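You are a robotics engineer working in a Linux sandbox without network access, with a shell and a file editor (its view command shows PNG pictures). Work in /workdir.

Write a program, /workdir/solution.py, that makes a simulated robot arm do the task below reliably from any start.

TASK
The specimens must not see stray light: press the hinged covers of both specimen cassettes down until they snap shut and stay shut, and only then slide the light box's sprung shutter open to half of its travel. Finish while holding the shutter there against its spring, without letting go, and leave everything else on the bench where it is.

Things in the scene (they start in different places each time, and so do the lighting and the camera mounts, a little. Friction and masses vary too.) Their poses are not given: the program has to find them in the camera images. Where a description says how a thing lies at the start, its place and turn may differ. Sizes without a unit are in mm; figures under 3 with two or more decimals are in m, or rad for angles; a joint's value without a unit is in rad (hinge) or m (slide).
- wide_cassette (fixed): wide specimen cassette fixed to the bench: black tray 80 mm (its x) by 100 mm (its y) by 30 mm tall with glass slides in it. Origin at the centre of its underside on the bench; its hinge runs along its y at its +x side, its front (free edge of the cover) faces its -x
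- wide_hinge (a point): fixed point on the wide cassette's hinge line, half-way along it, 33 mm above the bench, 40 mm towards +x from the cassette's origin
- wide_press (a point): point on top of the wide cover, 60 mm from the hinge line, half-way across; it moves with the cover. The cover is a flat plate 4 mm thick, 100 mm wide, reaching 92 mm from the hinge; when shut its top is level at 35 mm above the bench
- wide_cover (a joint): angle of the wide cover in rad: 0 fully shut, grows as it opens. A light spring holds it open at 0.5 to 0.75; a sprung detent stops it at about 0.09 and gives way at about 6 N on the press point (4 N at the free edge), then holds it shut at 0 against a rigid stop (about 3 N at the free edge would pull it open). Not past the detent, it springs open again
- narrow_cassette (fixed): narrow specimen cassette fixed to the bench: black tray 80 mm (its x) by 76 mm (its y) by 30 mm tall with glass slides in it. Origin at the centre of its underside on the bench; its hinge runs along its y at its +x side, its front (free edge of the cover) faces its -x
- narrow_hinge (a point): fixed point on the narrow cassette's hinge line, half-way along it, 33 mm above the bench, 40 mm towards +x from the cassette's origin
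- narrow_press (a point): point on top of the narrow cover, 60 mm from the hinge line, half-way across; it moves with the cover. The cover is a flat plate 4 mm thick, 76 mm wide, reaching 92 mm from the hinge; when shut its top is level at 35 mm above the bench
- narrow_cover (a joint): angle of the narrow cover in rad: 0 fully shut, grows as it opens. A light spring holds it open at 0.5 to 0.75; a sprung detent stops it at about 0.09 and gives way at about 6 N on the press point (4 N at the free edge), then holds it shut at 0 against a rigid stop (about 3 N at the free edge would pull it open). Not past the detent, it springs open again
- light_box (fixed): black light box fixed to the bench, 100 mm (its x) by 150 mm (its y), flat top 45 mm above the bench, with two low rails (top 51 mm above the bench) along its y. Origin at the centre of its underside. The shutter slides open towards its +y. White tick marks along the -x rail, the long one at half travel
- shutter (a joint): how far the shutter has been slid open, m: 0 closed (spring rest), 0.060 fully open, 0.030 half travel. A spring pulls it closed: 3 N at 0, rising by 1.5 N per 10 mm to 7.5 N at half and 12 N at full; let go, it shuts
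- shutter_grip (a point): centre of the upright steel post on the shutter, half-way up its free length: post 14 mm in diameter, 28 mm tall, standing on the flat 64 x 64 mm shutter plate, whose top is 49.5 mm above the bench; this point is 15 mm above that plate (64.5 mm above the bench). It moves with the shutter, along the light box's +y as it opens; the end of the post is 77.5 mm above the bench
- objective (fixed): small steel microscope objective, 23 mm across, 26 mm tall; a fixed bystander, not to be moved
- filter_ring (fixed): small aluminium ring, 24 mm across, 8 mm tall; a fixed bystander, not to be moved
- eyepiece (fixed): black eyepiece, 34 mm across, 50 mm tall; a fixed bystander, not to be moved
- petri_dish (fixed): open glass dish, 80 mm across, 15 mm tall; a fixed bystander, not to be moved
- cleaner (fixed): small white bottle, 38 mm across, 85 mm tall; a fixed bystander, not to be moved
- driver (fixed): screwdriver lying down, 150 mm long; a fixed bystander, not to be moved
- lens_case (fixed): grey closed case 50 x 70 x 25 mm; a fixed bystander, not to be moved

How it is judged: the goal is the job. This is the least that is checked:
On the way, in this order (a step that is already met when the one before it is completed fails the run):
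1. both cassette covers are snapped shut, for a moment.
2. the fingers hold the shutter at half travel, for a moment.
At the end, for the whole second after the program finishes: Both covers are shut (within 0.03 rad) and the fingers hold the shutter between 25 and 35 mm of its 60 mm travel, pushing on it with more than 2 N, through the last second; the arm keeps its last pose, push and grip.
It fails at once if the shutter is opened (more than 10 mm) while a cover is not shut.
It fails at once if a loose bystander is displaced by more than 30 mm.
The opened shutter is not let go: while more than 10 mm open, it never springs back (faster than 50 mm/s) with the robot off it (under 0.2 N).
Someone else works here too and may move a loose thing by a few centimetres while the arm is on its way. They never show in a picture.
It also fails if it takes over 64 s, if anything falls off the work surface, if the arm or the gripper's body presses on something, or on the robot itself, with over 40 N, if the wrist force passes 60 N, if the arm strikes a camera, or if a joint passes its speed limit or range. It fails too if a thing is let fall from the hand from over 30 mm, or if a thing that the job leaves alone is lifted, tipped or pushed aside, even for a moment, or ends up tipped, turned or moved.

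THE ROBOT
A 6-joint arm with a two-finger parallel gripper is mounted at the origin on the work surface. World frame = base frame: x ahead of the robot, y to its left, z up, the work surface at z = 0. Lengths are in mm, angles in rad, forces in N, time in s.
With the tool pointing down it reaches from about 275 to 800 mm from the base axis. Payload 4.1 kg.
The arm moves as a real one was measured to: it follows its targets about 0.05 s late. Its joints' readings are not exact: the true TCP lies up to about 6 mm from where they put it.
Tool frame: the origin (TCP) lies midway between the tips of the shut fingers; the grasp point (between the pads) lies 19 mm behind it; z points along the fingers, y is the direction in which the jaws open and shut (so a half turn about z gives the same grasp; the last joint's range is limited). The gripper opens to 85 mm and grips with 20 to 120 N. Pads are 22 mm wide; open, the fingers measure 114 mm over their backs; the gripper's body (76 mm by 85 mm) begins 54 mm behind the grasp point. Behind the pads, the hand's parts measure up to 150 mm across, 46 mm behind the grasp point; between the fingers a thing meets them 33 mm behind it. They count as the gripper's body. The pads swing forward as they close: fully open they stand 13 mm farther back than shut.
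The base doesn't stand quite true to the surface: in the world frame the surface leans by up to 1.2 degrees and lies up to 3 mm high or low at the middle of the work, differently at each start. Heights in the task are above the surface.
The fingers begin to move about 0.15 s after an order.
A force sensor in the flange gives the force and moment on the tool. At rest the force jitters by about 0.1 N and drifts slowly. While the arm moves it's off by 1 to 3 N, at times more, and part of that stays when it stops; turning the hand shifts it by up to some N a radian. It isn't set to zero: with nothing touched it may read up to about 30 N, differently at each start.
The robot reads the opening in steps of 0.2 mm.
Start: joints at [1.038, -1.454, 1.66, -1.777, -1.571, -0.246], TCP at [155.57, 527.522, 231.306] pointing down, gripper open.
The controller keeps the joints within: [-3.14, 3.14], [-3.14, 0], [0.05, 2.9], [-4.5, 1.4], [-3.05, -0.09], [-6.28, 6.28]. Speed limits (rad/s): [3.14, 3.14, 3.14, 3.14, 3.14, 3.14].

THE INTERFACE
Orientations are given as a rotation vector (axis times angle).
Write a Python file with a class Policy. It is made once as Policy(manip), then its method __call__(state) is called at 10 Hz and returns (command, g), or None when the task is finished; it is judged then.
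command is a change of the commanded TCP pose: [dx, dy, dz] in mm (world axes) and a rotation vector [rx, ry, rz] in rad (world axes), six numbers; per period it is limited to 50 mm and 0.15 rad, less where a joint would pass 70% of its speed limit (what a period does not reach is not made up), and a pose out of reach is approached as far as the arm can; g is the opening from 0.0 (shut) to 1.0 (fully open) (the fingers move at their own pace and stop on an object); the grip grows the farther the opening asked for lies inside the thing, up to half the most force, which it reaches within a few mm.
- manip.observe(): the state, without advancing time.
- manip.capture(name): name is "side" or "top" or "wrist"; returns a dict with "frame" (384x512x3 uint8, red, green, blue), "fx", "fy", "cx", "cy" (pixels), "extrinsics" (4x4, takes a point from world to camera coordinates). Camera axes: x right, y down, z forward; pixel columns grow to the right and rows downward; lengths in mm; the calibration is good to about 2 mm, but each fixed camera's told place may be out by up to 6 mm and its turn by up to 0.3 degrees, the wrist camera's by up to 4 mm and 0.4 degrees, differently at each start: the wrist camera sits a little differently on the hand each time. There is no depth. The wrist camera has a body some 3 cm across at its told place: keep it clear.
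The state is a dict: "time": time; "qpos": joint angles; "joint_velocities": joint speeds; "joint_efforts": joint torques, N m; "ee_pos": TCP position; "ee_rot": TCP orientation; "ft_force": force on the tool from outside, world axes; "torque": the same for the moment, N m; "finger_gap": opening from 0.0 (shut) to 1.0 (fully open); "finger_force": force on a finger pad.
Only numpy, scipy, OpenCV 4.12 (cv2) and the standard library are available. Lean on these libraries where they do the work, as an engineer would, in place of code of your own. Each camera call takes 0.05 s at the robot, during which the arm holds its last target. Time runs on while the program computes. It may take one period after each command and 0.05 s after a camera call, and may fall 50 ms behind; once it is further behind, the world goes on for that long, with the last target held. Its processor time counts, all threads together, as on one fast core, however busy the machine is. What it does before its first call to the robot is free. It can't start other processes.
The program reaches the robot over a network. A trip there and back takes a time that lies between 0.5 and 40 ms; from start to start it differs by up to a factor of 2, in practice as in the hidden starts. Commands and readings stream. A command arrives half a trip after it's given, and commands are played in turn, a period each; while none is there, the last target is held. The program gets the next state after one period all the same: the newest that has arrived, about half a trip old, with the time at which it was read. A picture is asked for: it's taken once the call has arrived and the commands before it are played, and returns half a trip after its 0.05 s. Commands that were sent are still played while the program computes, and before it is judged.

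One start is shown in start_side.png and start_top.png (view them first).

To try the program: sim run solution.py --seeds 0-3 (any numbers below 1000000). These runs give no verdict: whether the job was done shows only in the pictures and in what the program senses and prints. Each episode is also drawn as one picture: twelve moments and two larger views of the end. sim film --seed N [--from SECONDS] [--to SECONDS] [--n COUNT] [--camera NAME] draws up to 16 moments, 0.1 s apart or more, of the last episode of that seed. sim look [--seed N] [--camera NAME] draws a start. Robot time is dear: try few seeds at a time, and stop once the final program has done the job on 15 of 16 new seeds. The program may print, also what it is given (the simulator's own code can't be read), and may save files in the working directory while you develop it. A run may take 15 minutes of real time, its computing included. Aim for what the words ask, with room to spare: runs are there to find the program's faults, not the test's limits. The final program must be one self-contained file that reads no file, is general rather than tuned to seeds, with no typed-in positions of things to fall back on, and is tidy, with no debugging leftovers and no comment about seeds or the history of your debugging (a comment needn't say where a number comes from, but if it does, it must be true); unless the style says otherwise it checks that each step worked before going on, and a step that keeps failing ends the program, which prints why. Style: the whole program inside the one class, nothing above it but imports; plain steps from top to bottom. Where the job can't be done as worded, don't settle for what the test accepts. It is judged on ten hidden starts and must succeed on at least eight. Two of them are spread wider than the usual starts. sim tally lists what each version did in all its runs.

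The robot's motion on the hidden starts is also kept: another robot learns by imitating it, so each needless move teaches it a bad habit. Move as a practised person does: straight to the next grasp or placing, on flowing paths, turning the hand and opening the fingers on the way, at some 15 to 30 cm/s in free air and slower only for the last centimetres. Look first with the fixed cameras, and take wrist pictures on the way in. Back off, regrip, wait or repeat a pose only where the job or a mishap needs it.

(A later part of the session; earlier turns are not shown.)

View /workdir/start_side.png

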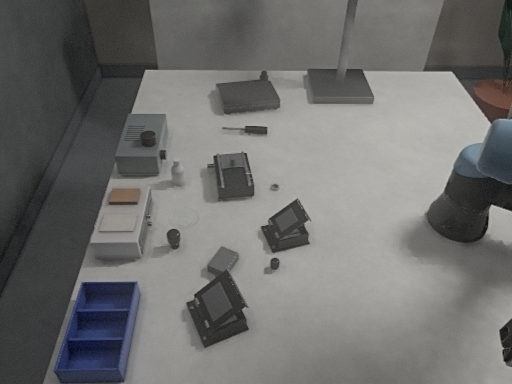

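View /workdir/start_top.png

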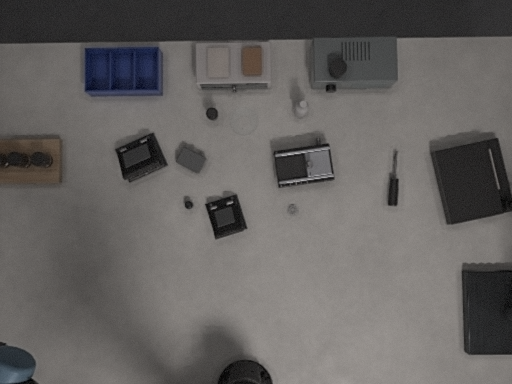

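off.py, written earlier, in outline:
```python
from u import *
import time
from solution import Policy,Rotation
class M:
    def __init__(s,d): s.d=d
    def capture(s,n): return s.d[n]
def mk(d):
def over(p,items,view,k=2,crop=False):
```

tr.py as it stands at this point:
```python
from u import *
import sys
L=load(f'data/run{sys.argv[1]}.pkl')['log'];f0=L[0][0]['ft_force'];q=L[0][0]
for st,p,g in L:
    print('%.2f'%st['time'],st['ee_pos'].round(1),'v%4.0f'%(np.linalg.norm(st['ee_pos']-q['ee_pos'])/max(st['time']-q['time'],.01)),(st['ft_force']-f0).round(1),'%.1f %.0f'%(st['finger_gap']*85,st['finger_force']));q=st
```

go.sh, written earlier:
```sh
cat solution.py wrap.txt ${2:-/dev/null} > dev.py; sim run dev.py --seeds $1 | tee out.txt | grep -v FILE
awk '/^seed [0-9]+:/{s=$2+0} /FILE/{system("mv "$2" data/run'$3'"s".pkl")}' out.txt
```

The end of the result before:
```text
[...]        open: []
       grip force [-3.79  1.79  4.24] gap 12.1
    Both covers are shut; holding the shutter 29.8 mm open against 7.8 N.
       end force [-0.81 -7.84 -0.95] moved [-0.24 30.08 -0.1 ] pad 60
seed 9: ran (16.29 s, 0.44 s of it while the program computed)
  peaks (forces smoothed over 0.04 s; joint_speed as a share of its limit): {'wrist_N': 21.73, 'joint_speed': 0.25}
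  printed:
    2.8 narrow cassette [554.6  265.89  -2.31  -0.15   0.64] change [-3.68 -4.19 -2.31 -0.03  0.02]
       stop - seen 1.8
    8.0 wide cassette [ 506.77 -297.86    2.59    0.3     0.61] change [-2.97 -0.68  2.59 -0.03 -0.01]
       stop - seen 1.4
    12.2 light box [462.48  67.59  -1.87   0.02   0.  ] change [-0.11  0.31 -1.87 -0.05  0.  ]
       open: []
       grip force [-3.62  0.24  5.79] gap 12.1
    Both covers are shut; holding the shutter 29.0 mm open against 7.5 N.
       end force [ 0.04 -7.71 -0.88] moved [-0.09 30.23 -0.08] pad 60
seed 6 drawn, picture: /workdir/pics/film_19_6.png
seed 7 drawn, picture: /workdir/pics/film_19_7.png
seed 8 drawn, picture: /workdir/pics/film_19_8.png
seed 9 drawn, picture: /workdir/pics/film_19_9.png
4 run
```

```bash
cd /workdir; export OPENBLAS_NUM_THREADS=1; cat > skip.txt <<'E'
    def cassettes_in_shortest_order(s): return super().cassettes_in_shortest_order()[1:]
E
bash go.sh 8 skip.txt skip
cat > mg.py <<'E'
from off import *
for s in range(10):
    d=load(f'data/run{s}.pkl');p=mk(dict(d['shots'][:3],state=d['log'][0][0]));p.find_things();top,side=p.look('top'),p.look('side');o=[]
    for n,q in p.poses.items():
        def f(a):
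            x,r=p.match(n,q+[0,0,0,np.radians(a),0],top,20);return (x+p.match(n,r,side,10)[0])/2
        o+=[f(0),max(f(a) for a in range(45,320,5))]
    print(s,np.array(o))
E
python3 mg.py; cat solution.py; awk 'length>120' solution.py
```

```text
seed 8: stopped at 9.74 s: the force at the wrist passed 60 N (9.74 s, 0.33 s of it while the program computed)
  peaks (forces smoothed over 0.04 s; joint_speed as a share of its limit): {'wrist_N': 69.47, 'joint_speed': 0.29}
  printed:
    3.4 narrow cassette [454.69 -68.18   0.21  -0.63   0.63] change [ 0.71 -1.89  0.21  0.03  0.01]
       stop - seen 1.9
    7.4 light box [ 527.47 -317.32   -0.65   -0.04    0.  ] change [ 2.01  0.97 -0.65 -0.04  0.  ]
       open: ['wide cassette']
seed 8 drawn, picture: /workdir/pics/film_20_8.png
1 run
0 [0.9  0.72 0.91 0.76 0.84 0.55]
1 [0.92 0.76 0.93 0.8  0.82 0.53]
2 [0.9  0.71 0.86 0.81 0.86 0.58]
3 [0.89 0.76 0.86 0.7  0.76 0.54]
4 [0.83 0.75 0.91 0.79 0.78 0.52]
5 [0.89 0.73 0.89 0.74 0.77 0.53]
6 [0.88 0.79 0.91 0.76 0.84 0.6 ]
7 [0.86 0.72 0.84 0.69 0.77 0.5 ]
8 [0.91 0.78 0.89 0.79 0.75 0.55]
9 [0.92 0.81 0.92 0.77 0.82 0.53]
from functools import lru_cache
from itertools import product
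from operator import itemgetter

import cv2
import numpy as np
from scipy import ndimage
from scipy.optimize import least_squares, linear_sum_assignment
from scipy.spatial.transform import Rotation


class Policy:
    """Snap both cassette covers shut, then hold the light box's shutter half open.

    Things are located by drawing simple models of them and matching the drawings to the pictures.
    A pose is [x, y, z, yaw, joint], the joint being a cover's angle or the shutter's travel.
    Units are mm, rad, N and s. The steps are generators that yield one command per period.
    """

    class Failure(Exception):
        """A step did not work and the job cannot go on."""

    PERIOD = 0.1
    UP = np.array([0.0, 0.0, 1.0])
    REACH = (250.0, 810.0)
    FULL_GAP = 85.0
    TRAVEL_SPEED = 270.0
    BUMP_FORCE = 25.0

    COVER_WIDTH = {"wide cassette": 100.0, "narrow cassette": 76.0}
    HINGE = np.array([40.0, 0.0, 33.0])
    PRESS_RADIUS = 66.0
    COVER_CLEARANCE = 125.0
    DETENT_FORCE = 3.0
    SEATED_FORCE = 11.0

    PLATE_TOP = 49.5
    PLATE_EDGE = -5.0  # this and POST_Y: along the light box's y, with the shutter closed
    POST_Y = -12.0
    POST_DIAMETER = 14.0
    POST_CLEARANCE = 108.0
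    GRIP_HEIGHT = 57.0
    APPROACH_GAP = 36.0
    HALF_TRAVEL = 30.0
    COMPLIANCE = 0.02  # mm per period for each N across the direction of sliding
    ARM_GIVE = 1.2  # how far the arm and fingers yield to the spring at half travel

    MIN_MATCH = 0.6
    FINGER_ROW = 232  # the fingers stay below this row of the wrist picture
    LINKAGE_ROW = 290  # only the open fingers' tips show above this row

    def __init__(self, manip):
        self.manip = manip
        self.poses = {}
        self.seen_close = set()
        self.camera_shift = np.zeros(3)
        self.steps = self.job()

    def __call__(self, state):
        self.state = state
        try:
            return next(self.steps, None)
        except self.Failure as why:
            print(f"Stopped: {why}")
            return None

    # ---------------------------------------------------------------- the job

    def job(self):
        self.position = np.array(self.state["ee_pos"], float)
        self.rotation = Rotation.from_rotvec(self.state["ee_rot"])
        self.gap = self.FULL_GAP

        self.find_things()
        self.calibrate_wrist_camera()

        open_covers = self.cassettes_in_shortest_order()
        for _ in range(3):
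            for name in open_covers:
                yield from self.press_cover(name)
            yield from self.reach_post()
            self.gap = 0.0
            yield self.command(self.position)
            open_covers = self.covers_seen_open()  # looks while the fingers close
            gripped = yield from self.wait_for_grip()
            if gripped and not open_covers:
                break
            yield from self.release_post()
        else:
            raise self.Failure(f"the {open_covers[0]} does not stay shut" if open_covers
                               else "the fingers keep missing the shutter's post")

        yield from self.slide_shutter()

    def find_things(self):
        """Give each model the dark patch that it explains best in both fixed cameras."""
        top, side = self.look("top"), self.look("side")
        names = [*self.COVER_WIDTH, "light box"]
        spots = self.dark_spots(top)
        if len(spots) < len(names):
            raise self.Failure("the two cassettes and the light box are not all in sight")
        guesses = [[self.best_turn(name, spot, top, side) for spot in spots] for name in names]
        scores = [[score for score, _ in row] for row in guesses]
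        for row, column in zip(*linear_sum_assignment(scores, maximize=True)):
            score, pose = guesses[row][column]
            if score < self.MIN_MATCH:
                raise self.Failure(f"nothing on the bench looks like the {names[row]}")
            self.poses[names[row]] = pose

    def calibrate_wrist_camera(self):
        """Find how far the camera sits from its told place, from where it sees the open fingers."""
        view = self.look("wrist", self.LINKAGE_ROW)
        view["t"] = view["R"] @ self.position + view["t"]
        view["R"] = view["R"] @ self.rotation.as_matrix()
        score, pose = self.match("fingers", np.zeros(5), view, 16)
        if score < self.MIN_MATCH:
            raise self.Failure("the wrist camera does not see the fingers")
        pose = self.refine("fingers", pose, view, 3)
        self.camera_shift = view["R"] @ pose[:3]

    def cassettes_in_shortest_order(self):
        def length(order):
            stops = [self.position] + [self.poses[name][:3] for name in (*order, "light box")]
            return np.linalg.norm(np.diff(stops, axis=0), axis=1).sum()

        names = list(self.COVER_WIDTH)
        return min(names, names[::-1], key=length)

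    def press_cover(self, name):
        """Follow the cover down its arc with shut fingers, through the detent and onto the stop."""
        def press_point(angle):
            return self.to_world(self.poses[name], self.on_cover([-self.PRESS_RADIUS, 0, 2], angle))

        self.gap = 0.0
        for _ in range(2):
            above = np.r_[press_point(self.poses[name][4])[:2], self.COVER_CLEARANCE]
            yield from self.travel(above, self.poses[name][3])
            self.locate(name)

            angle, shut = self.poses[name][4], press_point(0.0)
            path = self.plan([(press_point(angle) + 8 * self.UP, 150), (press_point(0.4), 90),
                              (press_point(0.22), 70), (shut - 5 * self.UP, 15)])
            brisk = path[:, 2] > shut[2] + 11
            yield from self.follow(path[brisk])
            zero = self.force()
            for point in path[~brisk]:
                yield self.command(point)
                if (self.force() - zero)[2] > self.DETENT_FORCE:
                    break
            while self.position[2] > shut[2] - 10:
                push, height = (self.force() - zero)[2], self.state["ee_pos"][2] - shut[2]
                # Resistance well above the stop may still be the detent, so it takes more to count.
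                if push > (self.SEATED_FORCE if height < 3.5 else 1.6 * self.SEATED_FORCE):
                    return
                yield self.command(self.position - 0.7 * self.UP)
        raise self.Failure(f"the cover of the {name} does not come down onto its stop")

    def reach_post(self):
        """Straddle the post, with the jaws across the direction of sliding."""
        def over_post(height):
            return self.to_world(self.poses["light box"], [0, self.POST_Y, height])

        yield from self.travel(over_post(self.POST_CLEARANCE), self.poses["light box"][3], self.APPROACH_GAP)
        self.locate("light box")
        path = self.plan([(over_post(self.GRIP_HEIGHT + 28), 130), (over_post(self.GRIP_HEIGHT), 70)])
        yield from self.follow(path, self.poses["light box"][3])
        self.free_force = self.force()

    def covers_seen_open(self):
        """The cassettes that look more open than shut in the fixed camera with the clearest view."""
        views = [self.look("top"), self.look("side")]

        def score(name, angle):
            return max(self.match(name, np.r_[self.poses[name][:4], angle], view, 10)[0] for view in views)

        return [name for name in self.COVER_WIDTH
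                if score(name, max(self.poses[name][4], 0.5)) > max(score(name, 0.0) + 0.02, 0.8)]

    def wait_for_grip(self):
        for _ in range(12):
            gap = self.state["finger_gap"] * self.FULL_GAP
            if self.state["finger_force"] > 25 and abs(gap - self.POST_DIAMETER) < 4:
                return True
            yield self.command(self.position)
        return False

    def release_post(self):
        self.gap = self.APPROACH_GAP
        for _ in range(5):
            yield self.command(self.position)

    def slide_shutter(self):
        """Slide to half travel, check it by sight and by the spring's pull, and make up any shortfall."""
        yaw = self.poses["light box"][3]
        along = np.array([-np.sin(yaw), np.cos(yaw), 0.0])
        stroke = self.HALF_TRAVEL + self.ARM_GIVE
        for _ in range(3):
            path = self.plan([(self.position + stroke * along, 40)])
            for step in np.diff([self.position, *path], axis=0):
                load = self.force() - self.free_force
                if -load @ along > self.BUMP_FORCE:
                    raise self.Failure("the shutter is jammed")
                across = load - (load @ along) * along  # give way to the rails
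                yield self.command(self.position + step + np.clip(self.COMPLIANCE * across, -0.5, 0.5))
            pull = (self.free_force - self.force()) @ along
            if pull < 3 or self.state["finger_force"] < 10:
                raise self.Failure("the fingers lost the shutter's post")
            travel = self.shutter_travel()
            if abs(travel - self.HALF_TRAVEL) < 2.5:
                print(f"Both covers are shut; holding the shutter {travel:.1f} mm open against {pull:.1f} N.")
                return
            stroke = np.clip(self.HALF_TRAVEL - travel, -5, 5)
        raise self.Failure(f"the shutter does not come to half travel: it is {travel:.1f} mm open")

    # ---------------------------------------------------------------- moving

    def travel(self, above, yaw, gap=0.0):
        """Rise to the height of `above` if need be and go there, turning and setting the fingers."""
        legs = [(above, self.TRAVEL_SPEED)]
        offset = above - self.position
        if offset[2] > 0:
            lean = offset[:2] * 25 / max(np.linalg.norm(offset[:2]), 50)
            legs.insert(0, (self.position + np.r_[lean, offset[2]], 0.8 * self.TRAVEL_SPEED))
        yield from self.follow(self.plan(legs), yaw, gap)

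    def plan(self, legs):
        """One point per period along (point, speed) legs, with rounded corners and eased ends."""
        points = np.array([self.position] + [point for point, _ in legs])
        lengths = np.linalg.norm(np.diff(points, axis=0), axis=1)
        times = np.r_[0, np.cumsum(lengths / [speed for _, speed in legs])]
        ticks = np.arange(-1, np.ceil(times[-1] / self.PERIOD) + 3) * self.PERIOD
        path = np.column_stack([np.interp(ticks, times, axis) for axis in points.T])
        return ndimage.convolve1d(path, np.array([1, 2, 2, 2, 1]) / 8, axis=0, mode="nearest")

    def follow(self, path, yaw=None, gap=None):
        """Run along a path, turning the jaws to `yaw`; the fingers go to `gap` once under way."""
        start, zero, turn = self.rotation, self.force(), np.zeros(3)
        if yaw is not None:
            c, s = np.cos(yaw), np.sin(yaw)
            turn = (Rotation.from_matrix([[-s, c, 0], [c, s, 0], [0, 0, -1]]) * start.inv()).as_rotvec()
        count = max(len(path), int(np.ceil(np.linalg.norm(turn) / 0.09)))
        for i in range(count):
            if gap is not None and i == 2:
                self.gap = gap
            share = (1 - np.cos(np.pi * (i + 1) / count)) / 2
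            yield self.command(path[min(i, len(path) - 1)], Rotation.from_rotvec(share * turn) * start)
            if np.linalg.norm(self.force() - zero) > self.BUMP_FORCE:
                raise self.Failure("the hand ran into something")

    def command(self, position, rotation=None):
        rotation = self.rotation if rotation is None else rotation
        change = np.r_[position - self.position, (rotation * self.rotation.inv()).as_rotvec()]
        self.position, self.rotation = position, rotation
        return change, self.gap / self.FULL_GAP

    def force(self):
        return np.array(self.state["ft_force"], float)

    # ---------------------------------------------------------------- seeing

    def look(self, camera, rows=FINGER_ROW):
        """A grey picture with its calibration; wrist pictures are cut off after `rows`."""
        shot = self.manip.capture(camera)
        extrinsics = np.array(shot["extrinsics"], float)
        view = {"grey": cv2.cvtColor(shot["frame"], cv2.COLOR_RGB2GRAY).astype(np.float32),
                "focal": np.array([shot["fx"], shot["fy"]]), "centre": np.array([shot["cx"], shot["cy"]]),
                "R": extrinsics[:3, :3], "t": extrinsics[:3, 3]}
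        if camera == "wrist":
            view.update(grey=view["grey"][:rows], t=view["t"] + self.camera_shift)
        return view

    def dark_spots(self, top):
        """Bench positions of the sizeable dark patches within the arm's reach."""
        grey = cv2.GaussianBlur(top["grey"], (0, 0), 1)
        bench = cv2.medianBlur(cv2.dilate(grey, np.ones((15, 15))).astype(np.uint8), 91)
        darkness = cv2.GaussianBlur((grey < 0.6 * bench).astype(np.float32), (0, 0), 12)
        rows, columns = np.nonzero((darkness == ndimage.maximum_filter(darkness, 21)) & (darkness > 0.3))
        spots = [self.back_project(top, pixel, 40.0)[:2] for pixel in zip(columns, rows)]
        return [spot for spot in spots if self.REACH[0] < np.linalg.norm(spot) < self.REACH[1]]

    def best_turn(self, name, spot, top, side):
        """Score and pose of a model near `spot`: all turns from the top, the best ones from the side too."""
        joint = 0.62 if name in self.COVER_WIDTH else 0.0

        def in_both(guess):
            return (guess[0] + self.match(name, guess[1], side, 10)[0]) / 2, guess[1]

        coarse = [self.match(name, np.r_[spot, 0, yaw, joint], top, 20) for yaw in np.radians(range(-180, 180, 15))]
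        _, pose = max(map(in_both, sorted(coarse, key=itemgetter(0))[-5:]), key=itemgetter(0))
        fine = [self.match(name, pose + [0, 0, 0, turn, 0], top, 4) for turn in np.radians([-8, -4, 0, 4, 8])]
        return max(map(in_both, fine), key=itemgetter(0))

    def locate(self, name):
        """Update a thing's pose from a wrist picture, which ties it to the hand itself."""
        hinged = name in self.COVER_WIDTH
        heights = (-9, 0, 9)
        joints = np.linspace(0.5, 0.75, 5) if hinged else [0.0]
        for search in (45, 70):
            view = self.look("wrist")
            pose = self.poses[name]
            _, pose = self.best_match(name, [np.r_[pose[:2], z, pose[3:]] for z in heights], view, search)
            _, pose = self.best_match(name, [np.r_[pose[:2], z, pose[3], joint]
                                             for z, joint in product(heights, joints)], view, 14)
            pose = self.refine(name, pose, view, 5 if hinged else 4)
            if self.match(name, pose, view, 1)[0] > self.MIN_MATCH and abs(pose[2]) < 22:
                break
        else:
            raise self.Failure(f"the wrist camera does not find the {name}")

        # The top camera's error is much the same for the things not yet seen from close by.
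        self.seen_close.add(name)
        for other in self.poses.keys() - self.seen_close:
            self.poses[other][:2] += pose[:2] - self.poses[name][:2]
        self.poses[name] = pose

    def shutter_travel(self):
        """Find the bright plate's leading edge along the strip that shows between the -x rail and the fingers."""
        view = self.look("wrist", None)
        travels = np.arange(12, 50, 0.25)
        strip = np.array(list(product(np.arange(-30, -24), self.PLATE_EDGE + travels, [self.PLATE_TOP])))
        pixels = self.project(view, self.to_world(self.poses["light box"], strip))
        profile = ndimage.map_coordinates(view["grey"], pixels.T[::-1], order=1).reshape(-1, len(travels)).mean(axis=0)
        profile = ndimage.grey_closing(profile, 13)  # wipes out the thin dark pointer on the plate
        slope = ndimage.gaussian_filter1d(np.log(profile + 5), 4, order=1, mode="nearest")
        if slope.min() > -0.015:
            raise self.Failure("the shutter's edge is not to be seen near half travel")
        return travels[slope.argmin()]

    def best_match(self, name, poses, view, search):
        return max((self.match(name, pose, view, search) for pose in poses), key=itemgetter(0))

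    def match(self, name, pose, view, search):
        """Slide a model's drawing up to `search` pixels over the picture: best correlation and pose."""
        outlines, shades = self.outlines(name, pose, view)
        corner, size = self.window(outlines, view)
        if min(size) < 16:
            return 0.0, pose
        drawing = self.draw(outlines, 200 * shades, corner, size, 2)
        patch = cv2.getRectSubPix(view["grey"], size + 2 * search, corner + (size - 1) / 2)
        _, score, _, best = cv2.minMaxLoc(cv2.matchTemplate(patch, drawing, cv2.TM_CCOEFF_NORMED))
        middle = self.to_world(pose, np.vstack(self.model(name, pose[4])[0]).mean(axis=0))
        moved = self.back_project(view, self.project(view, middle) + best - search, middle[2])
        return score, pose + np.r_[moved - middle, 0, 0]

    def refine(self, name, pose, view, free):
        """Fit the first `free` entries of a pose by least squares, each part taking the shade seen on it.

        Only the edges in the difference count, so that shadows do not pull the outline.
        """
        unit = np.diag([1, 1, 2, 0.015, 0.02])[:free]

        def residual(step):
            drawing = self.draw(self.outlines(name, pose + step @ unit, view)[0], shades, corner, size, 3)
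            error = cv2.GaussianBlur(drawing - patch, (0, 0), blur)[::blur, ::blur]
            return 2 * (error - cv2.GaussianBlur(error, (0, 0), 1.5))[::2, ::2].ravel()

        def jacobian(step):
            here = residual(step)
            return np.column_stack([(residual(step + 0.5 * axis) - here) / 0.5 for axis in np.eye(free)])

        for blur in (3, 2, 1, 1):
            outlines, _ = self.outlines(name, pose, view)
            corner, size = self.window(outlines, view)
            if min(size) < 16:
                raise self.Failure(f"the {name} is out of the wrist camera's view")
            patch = cv2.getRectSubPix(view["grey"], size, corner + (size - 1) / 2)
            count = len(outlines) + 1
            parts = self.draw(outlines, range(count), corner, size, 1).astype(int).ravel()
            shades = np.bincount(parts, patch.ravel(), count) / np.bincount(parts, minlength=count).clip(1)
            fit = least_squares(residual, np.zeros(free), jacobian, x_scale=5.0,
                                loss="soft_l1", f_scale=8.0, ftol=0.005, max_nfev=6)
            pose = pose + fit.x @ unit
        return pose

    def outlines(self, name, pose, view):
        """Pixel points of each of a model's parts, and the shades of the bench and the parts."""
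        parts, shades = self.model(name, pose[4])
        pixels = self.project(view, self.to_world(pose, np.vstack(parts)))
        return np.split(pixels, np.cumsum([len(part) for part in parts])[:-1]), np.r_[1.0, shades]

    @staticmethod
    def window(outlines, view):
        """Corner and size of the piece of the picture that holds the outlines with a margin."""
        pixels, limit = np.vstack(outlines), view["grey"].shape[::-1]
        corner = np.clip(pixels.min(axis=0) - 6, 0, limit).astype(int)
        return corner, np.clip(pixels.max(axis=0) + 8, 0, limit).astype(int) - corner

    @staticmethod
    def draw(outlines, shades, corner, size, oversampling):
        canvas = np.full(size[::-1] * oversampling, round(shades[0]), np.uint8)
        for pixels, shade in zip(outlines, shades[1:]):
            sixteenths = (((pixels - corner + 0.5) * oversampling - 0.5) * 16).astype(np.int32)
            cv2.fillConvexPoly(canvas, cv2.convexHull(sixteenths), float(shade), shift=4)
        return cv2.resize(canvas, size, interpolation=cv2.INTER_AREA).astype(np.float32)

    # ---------------------------------------------------------------- geometry

    @lru_cache(maxsize=16)
    def model(self, name, joint):
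        """A thing's convex parts in its own frame, in painting order, and their shades (bench = 1)."""
        def block(xs, ys, zs):
            return np.array(list(product(xs, ys, zs)), float)

        if name == "fingers":
            parts = []
            for s in (-1, 1):
                back = [block((-7.5, 7.5), (50 * s, 53.6 * s), (-21,)),
                        block((-7.5, 7.5), (50 * s, 55.5 * s), (-26, -60))]
                pad = [block((-8.3, 8.3), (42.7 * s, 49 * s), (-13,)),
                       block((-11, 11), (42.7 * s, 49 * s), (-17, -51))]
                bright_edge = block((11,), (44.2 * s, 49 * s), (-17, -51))
                parts += [(np.vstack(back), 0.15), (np.vstack(pad), 0.25), (bright_edge, 0.55)]
        elif name == "light box":
            turns = np.linspace(0, 2 * np.pi, 12, endpoint=False)
            ring = np.column_stack([np.cos(turns), np.sin(turns), 0 * turns]) * self.POST_DIAMETER / 2
            foot, end = (ring + [0, self.POST_Y + joint, z] for z in (self.PLATE_TOP, 77.5))
            edge = self.PLATE_EDGE + joint
            parts = [(block((-50, 50), (-75, 75), (0, 45)), 0.25),  # sides
                     (block((-50, 50), (-75, 75), (45,)), 0.3),  # top
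                     (block((-34, 34), (-74, 74), (45,)), 0.3),  # bed between the rails
                     (block((-32, 32), (edge - 64, edge), (self.PLATE_TOP,)), 0.95),  # shutter plate
                     (block((-40.5, -33.5), (-74, 74), (51,)), 1.0),  # rails
                     (block((33.5, 40.5), (-74, 74), (51,)), 1.0),
                     (np.vstack([foot, end]), 0.7), (end, 1.0)]  # post
        else:
            w = self.COVER_WIDTH[name] / 2
            parts = [(block((-44, 56), (-w - 8, w + 8), (0, 3)), 0.25),  # flange
                     (block((-40, 40), (-w, w), (3, 30)), 0.25),  # tray
                     (block((-30, 30), (4 - w, w - 4), (30,)), 0.35),  # slides
                     (self.on_cover(block((-94, -91), (-w, w), (-12, 2)), joint), 0.25),  # lip
                     (self.on_cover(block((-92, 0), (-w, w), (-2, 2)), joint), 0.25),  # cover
                     (self.on_cover(block((-68, -18), (14.5 - w, w - 14.5), (2,)), joint), 0.55)]  # label
            parts += [(block((37, 43), (0.38 * y, 0.82 * y), (33, 36)), 0.8) for y in (-w, w)]  # hinges
        return tuple(zip(*parts))

    def on_cover(self, points, angle):
        """Points given from the hinge of a shut cover, in the cassette's frame with the cover at `angle`."""
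        return self.HINGE + Rotation.from_rotvec([0, angle, 0]).apply(points)

    @staticmethod
    def to_world(pose, points):
        return pose[:3] + Rotation.from_rotvec([0, 0, pose[3]]).apply(points)

    @staticmethod
    def project(view, points):
        seen = points @ view["R"].T + view["t"]
        return seen[..., :2] / seen[..., 2:] * view["focal"] + view["centre"]

    @staticmethod
    def back_project(view, pixel, height):
        origin = -view["t"] @ view["R"]
        ray = np.r_[(pixel - view["centre"]) / view["focal"], 1] @ view["R"]
        return origin + ray * (height - origin[2]) / ray[2]
```

```bash
cd /workdir; python3 - <<'E'
s=open('solution.py').read()
s=s.replace("        self.gap = 0.0\n        for _ in range(2):","        for _ in range(2):").replace("self.travel(above, self.poses[name][3])","self.travel(above, self.poses[name][3], 0.0)").replace("def travel(self, above, yaw, gap=0.0)","def travel(self, above, yaw, gap)")
s=s.replace("if gap is not None and i == 2:","if gap is not None and np.linalg.norm(self.position - path[0]) > 35:").replace("once under way","once the hand is clear")
s=s.replace("name, max(self.poses[name][4], 0.5))","name, self.poses[name][4])")
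open('solution.py','w').write(s)
E
bash go.sh 8 skip.txt skip
```

```text
seed 8: ran (7.19 s, 0.33 s of it while the program computed)
  peaks (forces smoothed over 0.04 s; joint_speed as a share of its limit): {'wrist_N': 26.52, 'joint_speed': 0.24}
  printed:
    3.4 narrow cassette [454.69 -68.16   0.25  -0.63   0.63] change [ 0.7  -1.87  0.25  0.03  0.01]
       stop - seen 1.5
    Stopped: the hand ran into something
seed 8 drawn, picture: /workdir/pics/film_21_8.png
1 run
```

```bash
cd /workdir; python3 tr.py skip8 | tail -18; python3 tr.py 9 | awk '$1>3.8 && $1<5.4'
```

```text
4.17 [441.  -58.1  69.6] v 100 [-1.2  1.4  0.1] 0.0 0
4.28 [438.9 -56.7  61.7] v  83 [-0.9  1.7  0.1] 0.0 0
4.38 [437.1 -55.4  55.6] v  66 [-1.7  1.6  0.4] 0.0 0
4.47 [436.  -54.5  51.1] v  47 [-1.   0.5  0.5] -0.0 0
4.58 [435.4 -54.1  48.1] v  31 [-0.7  1.2  0.9] -0.0 0
4.67 [435.1 -53.9  46.2] v  20 [-0.4  1.3  1.3] -0.0 0
4.78 [435.  -53.8  44.6] v  16 [-0.7  1.6  0.6] -0.0 0
4.88 [434.9 -53.6  43.2] v  15 [-0.8  1.5  1.6] -0.0 1
4.97 [434.8 -53.6  41.9] v  13 [-4.3  2.4  8.5] 0.0 4
5.08 [434.7 -53.5  40.6] v  12 [-2.6  1.7  3.8] 0.0 2
5.17 [434.6 -53.5  39.9] v   7 [-2.6  1.6  4.1] 0.0 2
5.28 [434.6 -53.5  39.2] v   7 [-2.4  1.9  2.8] 0.0 1
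5.38 [434.6 -53.5  38.4] v   8 [-2.1  1.   0.5] 0.0 0
5.47 [434.6 -53.5  37.7] v   7 [-0.8  1.2  0.2] 0.0 0
5.58 [434.7 -53.5  37.2] v   5 [-5.6  3.5 11.6] -0.0 6
5.67 [434.8 -53.5  36.8] v   4 [-11.    5.3  22.9] -0.0 12
5.78 [434.7 -53.7  37.3] v   6 [-4.5  5.1  4.6] -0.0 3
5.88 [435.  -55.2  41.4] v  44 [-1.7  1.8 -0.7] 0.0 0
3.88 [531.9 269.4  49.1] v  50 [ 0.8 -0.2  0.3] -0.0 0
3.98 [531.1 269.6  46. ] v  32 [0.8 0.4 0. ] -0.0 0
4.08 [530.7 269.7  43.9] v  22 [1.  0.9 0.1] -0.0 0
4.18 [530.5 269.6  42.3] v  16 [-0.1  0.4  0.2] -0.0 0
4.28 [530.3 269.7  40.9] v  15 [-0.5  0.1  0.8] 0.0 0
4.38 [530.3 269.7  39.7] v  12 [-3.8 -0.7  9.3] 0.0 4
4.48 [530.2 269.7  38.6] v  11 [-3.2 -0.5  5.6] 0.0 3
4.58 [530.1 269.8  37.8] v   8 [-2.9 -0.7  5. ] 0.0 2
4.68 [530.  269.7  37. ] v   8 [-2.4 -0.9  3.3] 0.0 2
4.78 [530.  269.7  36.2] v   8 [-1.4 -0.5  1.7] 0.0 1
4.88 [530.  269.7  35.4] v   8 [-0.3  0.2  0.8] 0.0 0
4.98 [530.1 269.8  34.8] v   6 [-2.3 -0.6  5.7] 0.0 3
5.08 [530.1 269.8  34.5] v   3 [-7.1 -1.7 14.1] 0.0 7
5.18 [530.1 269.4  35.2] v   8 [-0.4  0.3 -0.5] 0.0 0
5.28 [529.8 268.   39.8] v  48 [-0.  -0.1 -0.9] 0.0 0
5.38 [529.6 265.1  50.2] v 107 [ 0.4  0.  -1.1] 0.0 0
```

```bash
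cd /workdir; python3 - <<'E'
s=open('solution.py').read()
def r(a,b):
    global s
    assert a in s,a
    s=s.replace(a,b)
r("start, zero, turn = self.rotation, self.force(), np.zeros(3)","start, turn = self.rotation, np.zeros(3)")
r('''            if np.linalg.norm(self.force() - zero) > self.BUMP_FORCE:
                raise self.Failure("the hand ran into something")
''','''            if i >= 2 and np.linalg.norm(self.load()) > self.BUMP_FORCE:  # a press takes two periods to let up
                raise self.Failure("the hand ran into something")
        self.zero_load()
''')
r('''    def force(self):
        return np.array(self.state["ft_force"], float)
''','''    def zero_load(self):
        self.free_force = np.array(self.state["ft_force"], float)

    def load(self):
        return self.state["ft_force"] - self.free_force
''')
r("            zero = self.force()\n","");r("(self.force() - zero)","self.load()");r("        self.free_force = self.force()\n","")
r("load = self.force() - self.free_force","load = self.load()");r("(self.free_force - self.force())","-self.load()")
r("        self.gap = self.FULL_GAP\n","        self.gap = self.FULL_GAP\n        self.zero_load()\n");r("0.7 * self.UP","0.6 * self.UP")
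r("ARM_GIVE = 1.2","ARM_GIVE = 1.5")
assert 'self.force()' not in s
open('solution.py','w').write(s)
E
bash go.sh 8 skip.txt skip
```

```text
seed 8: stopped at 8.65 s: the program stopped with an error, or used up its computing time (8.65 s, 0.33 s of it while the program computed)
  peaks (forces smoothed over 0.04 s; joint_speed as a share of its limit): {'wrist_N': 14.03, 'joint_speed': 0.29}
  printed:
    Traceback (most recent call last):
      File "/workdir/dev.py", line 468, in __call__
        r=super().__call__(st);s.log.append((st,s.position.copy(),s.gap))
      File "/workdir/dev.py", line 62, in __call__
        return next(self.steps, None)
      File "/workdir/dev.py", line 85, in job
        open_covers = self.covers_seen_open()  # looks while the fingers close
      File "/workdir/dev.py", line 479, in covers_seen_open
        s.f0=s.force();r=super().covers_seen_open();print('   open:',r);return r
             ^^^^^^^
    AttributeError: 'Policy' object has no attribute 'force'
    3.4 narrow cassette [454.69 -68.16   0.25  -0.63   0.63] change [ 0.7  -1.87  0.25  0.03  0.01]
       stop - seen 1.9
    7.5 light box [ 527.48 -317.34   -0.75   -0.04    0.  ] change [ 2.03  0.93 -0.75 -0.04  0.  ]
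seed 8 drawn, picture: /workdir/pics/film_22_8.png
1 run
```

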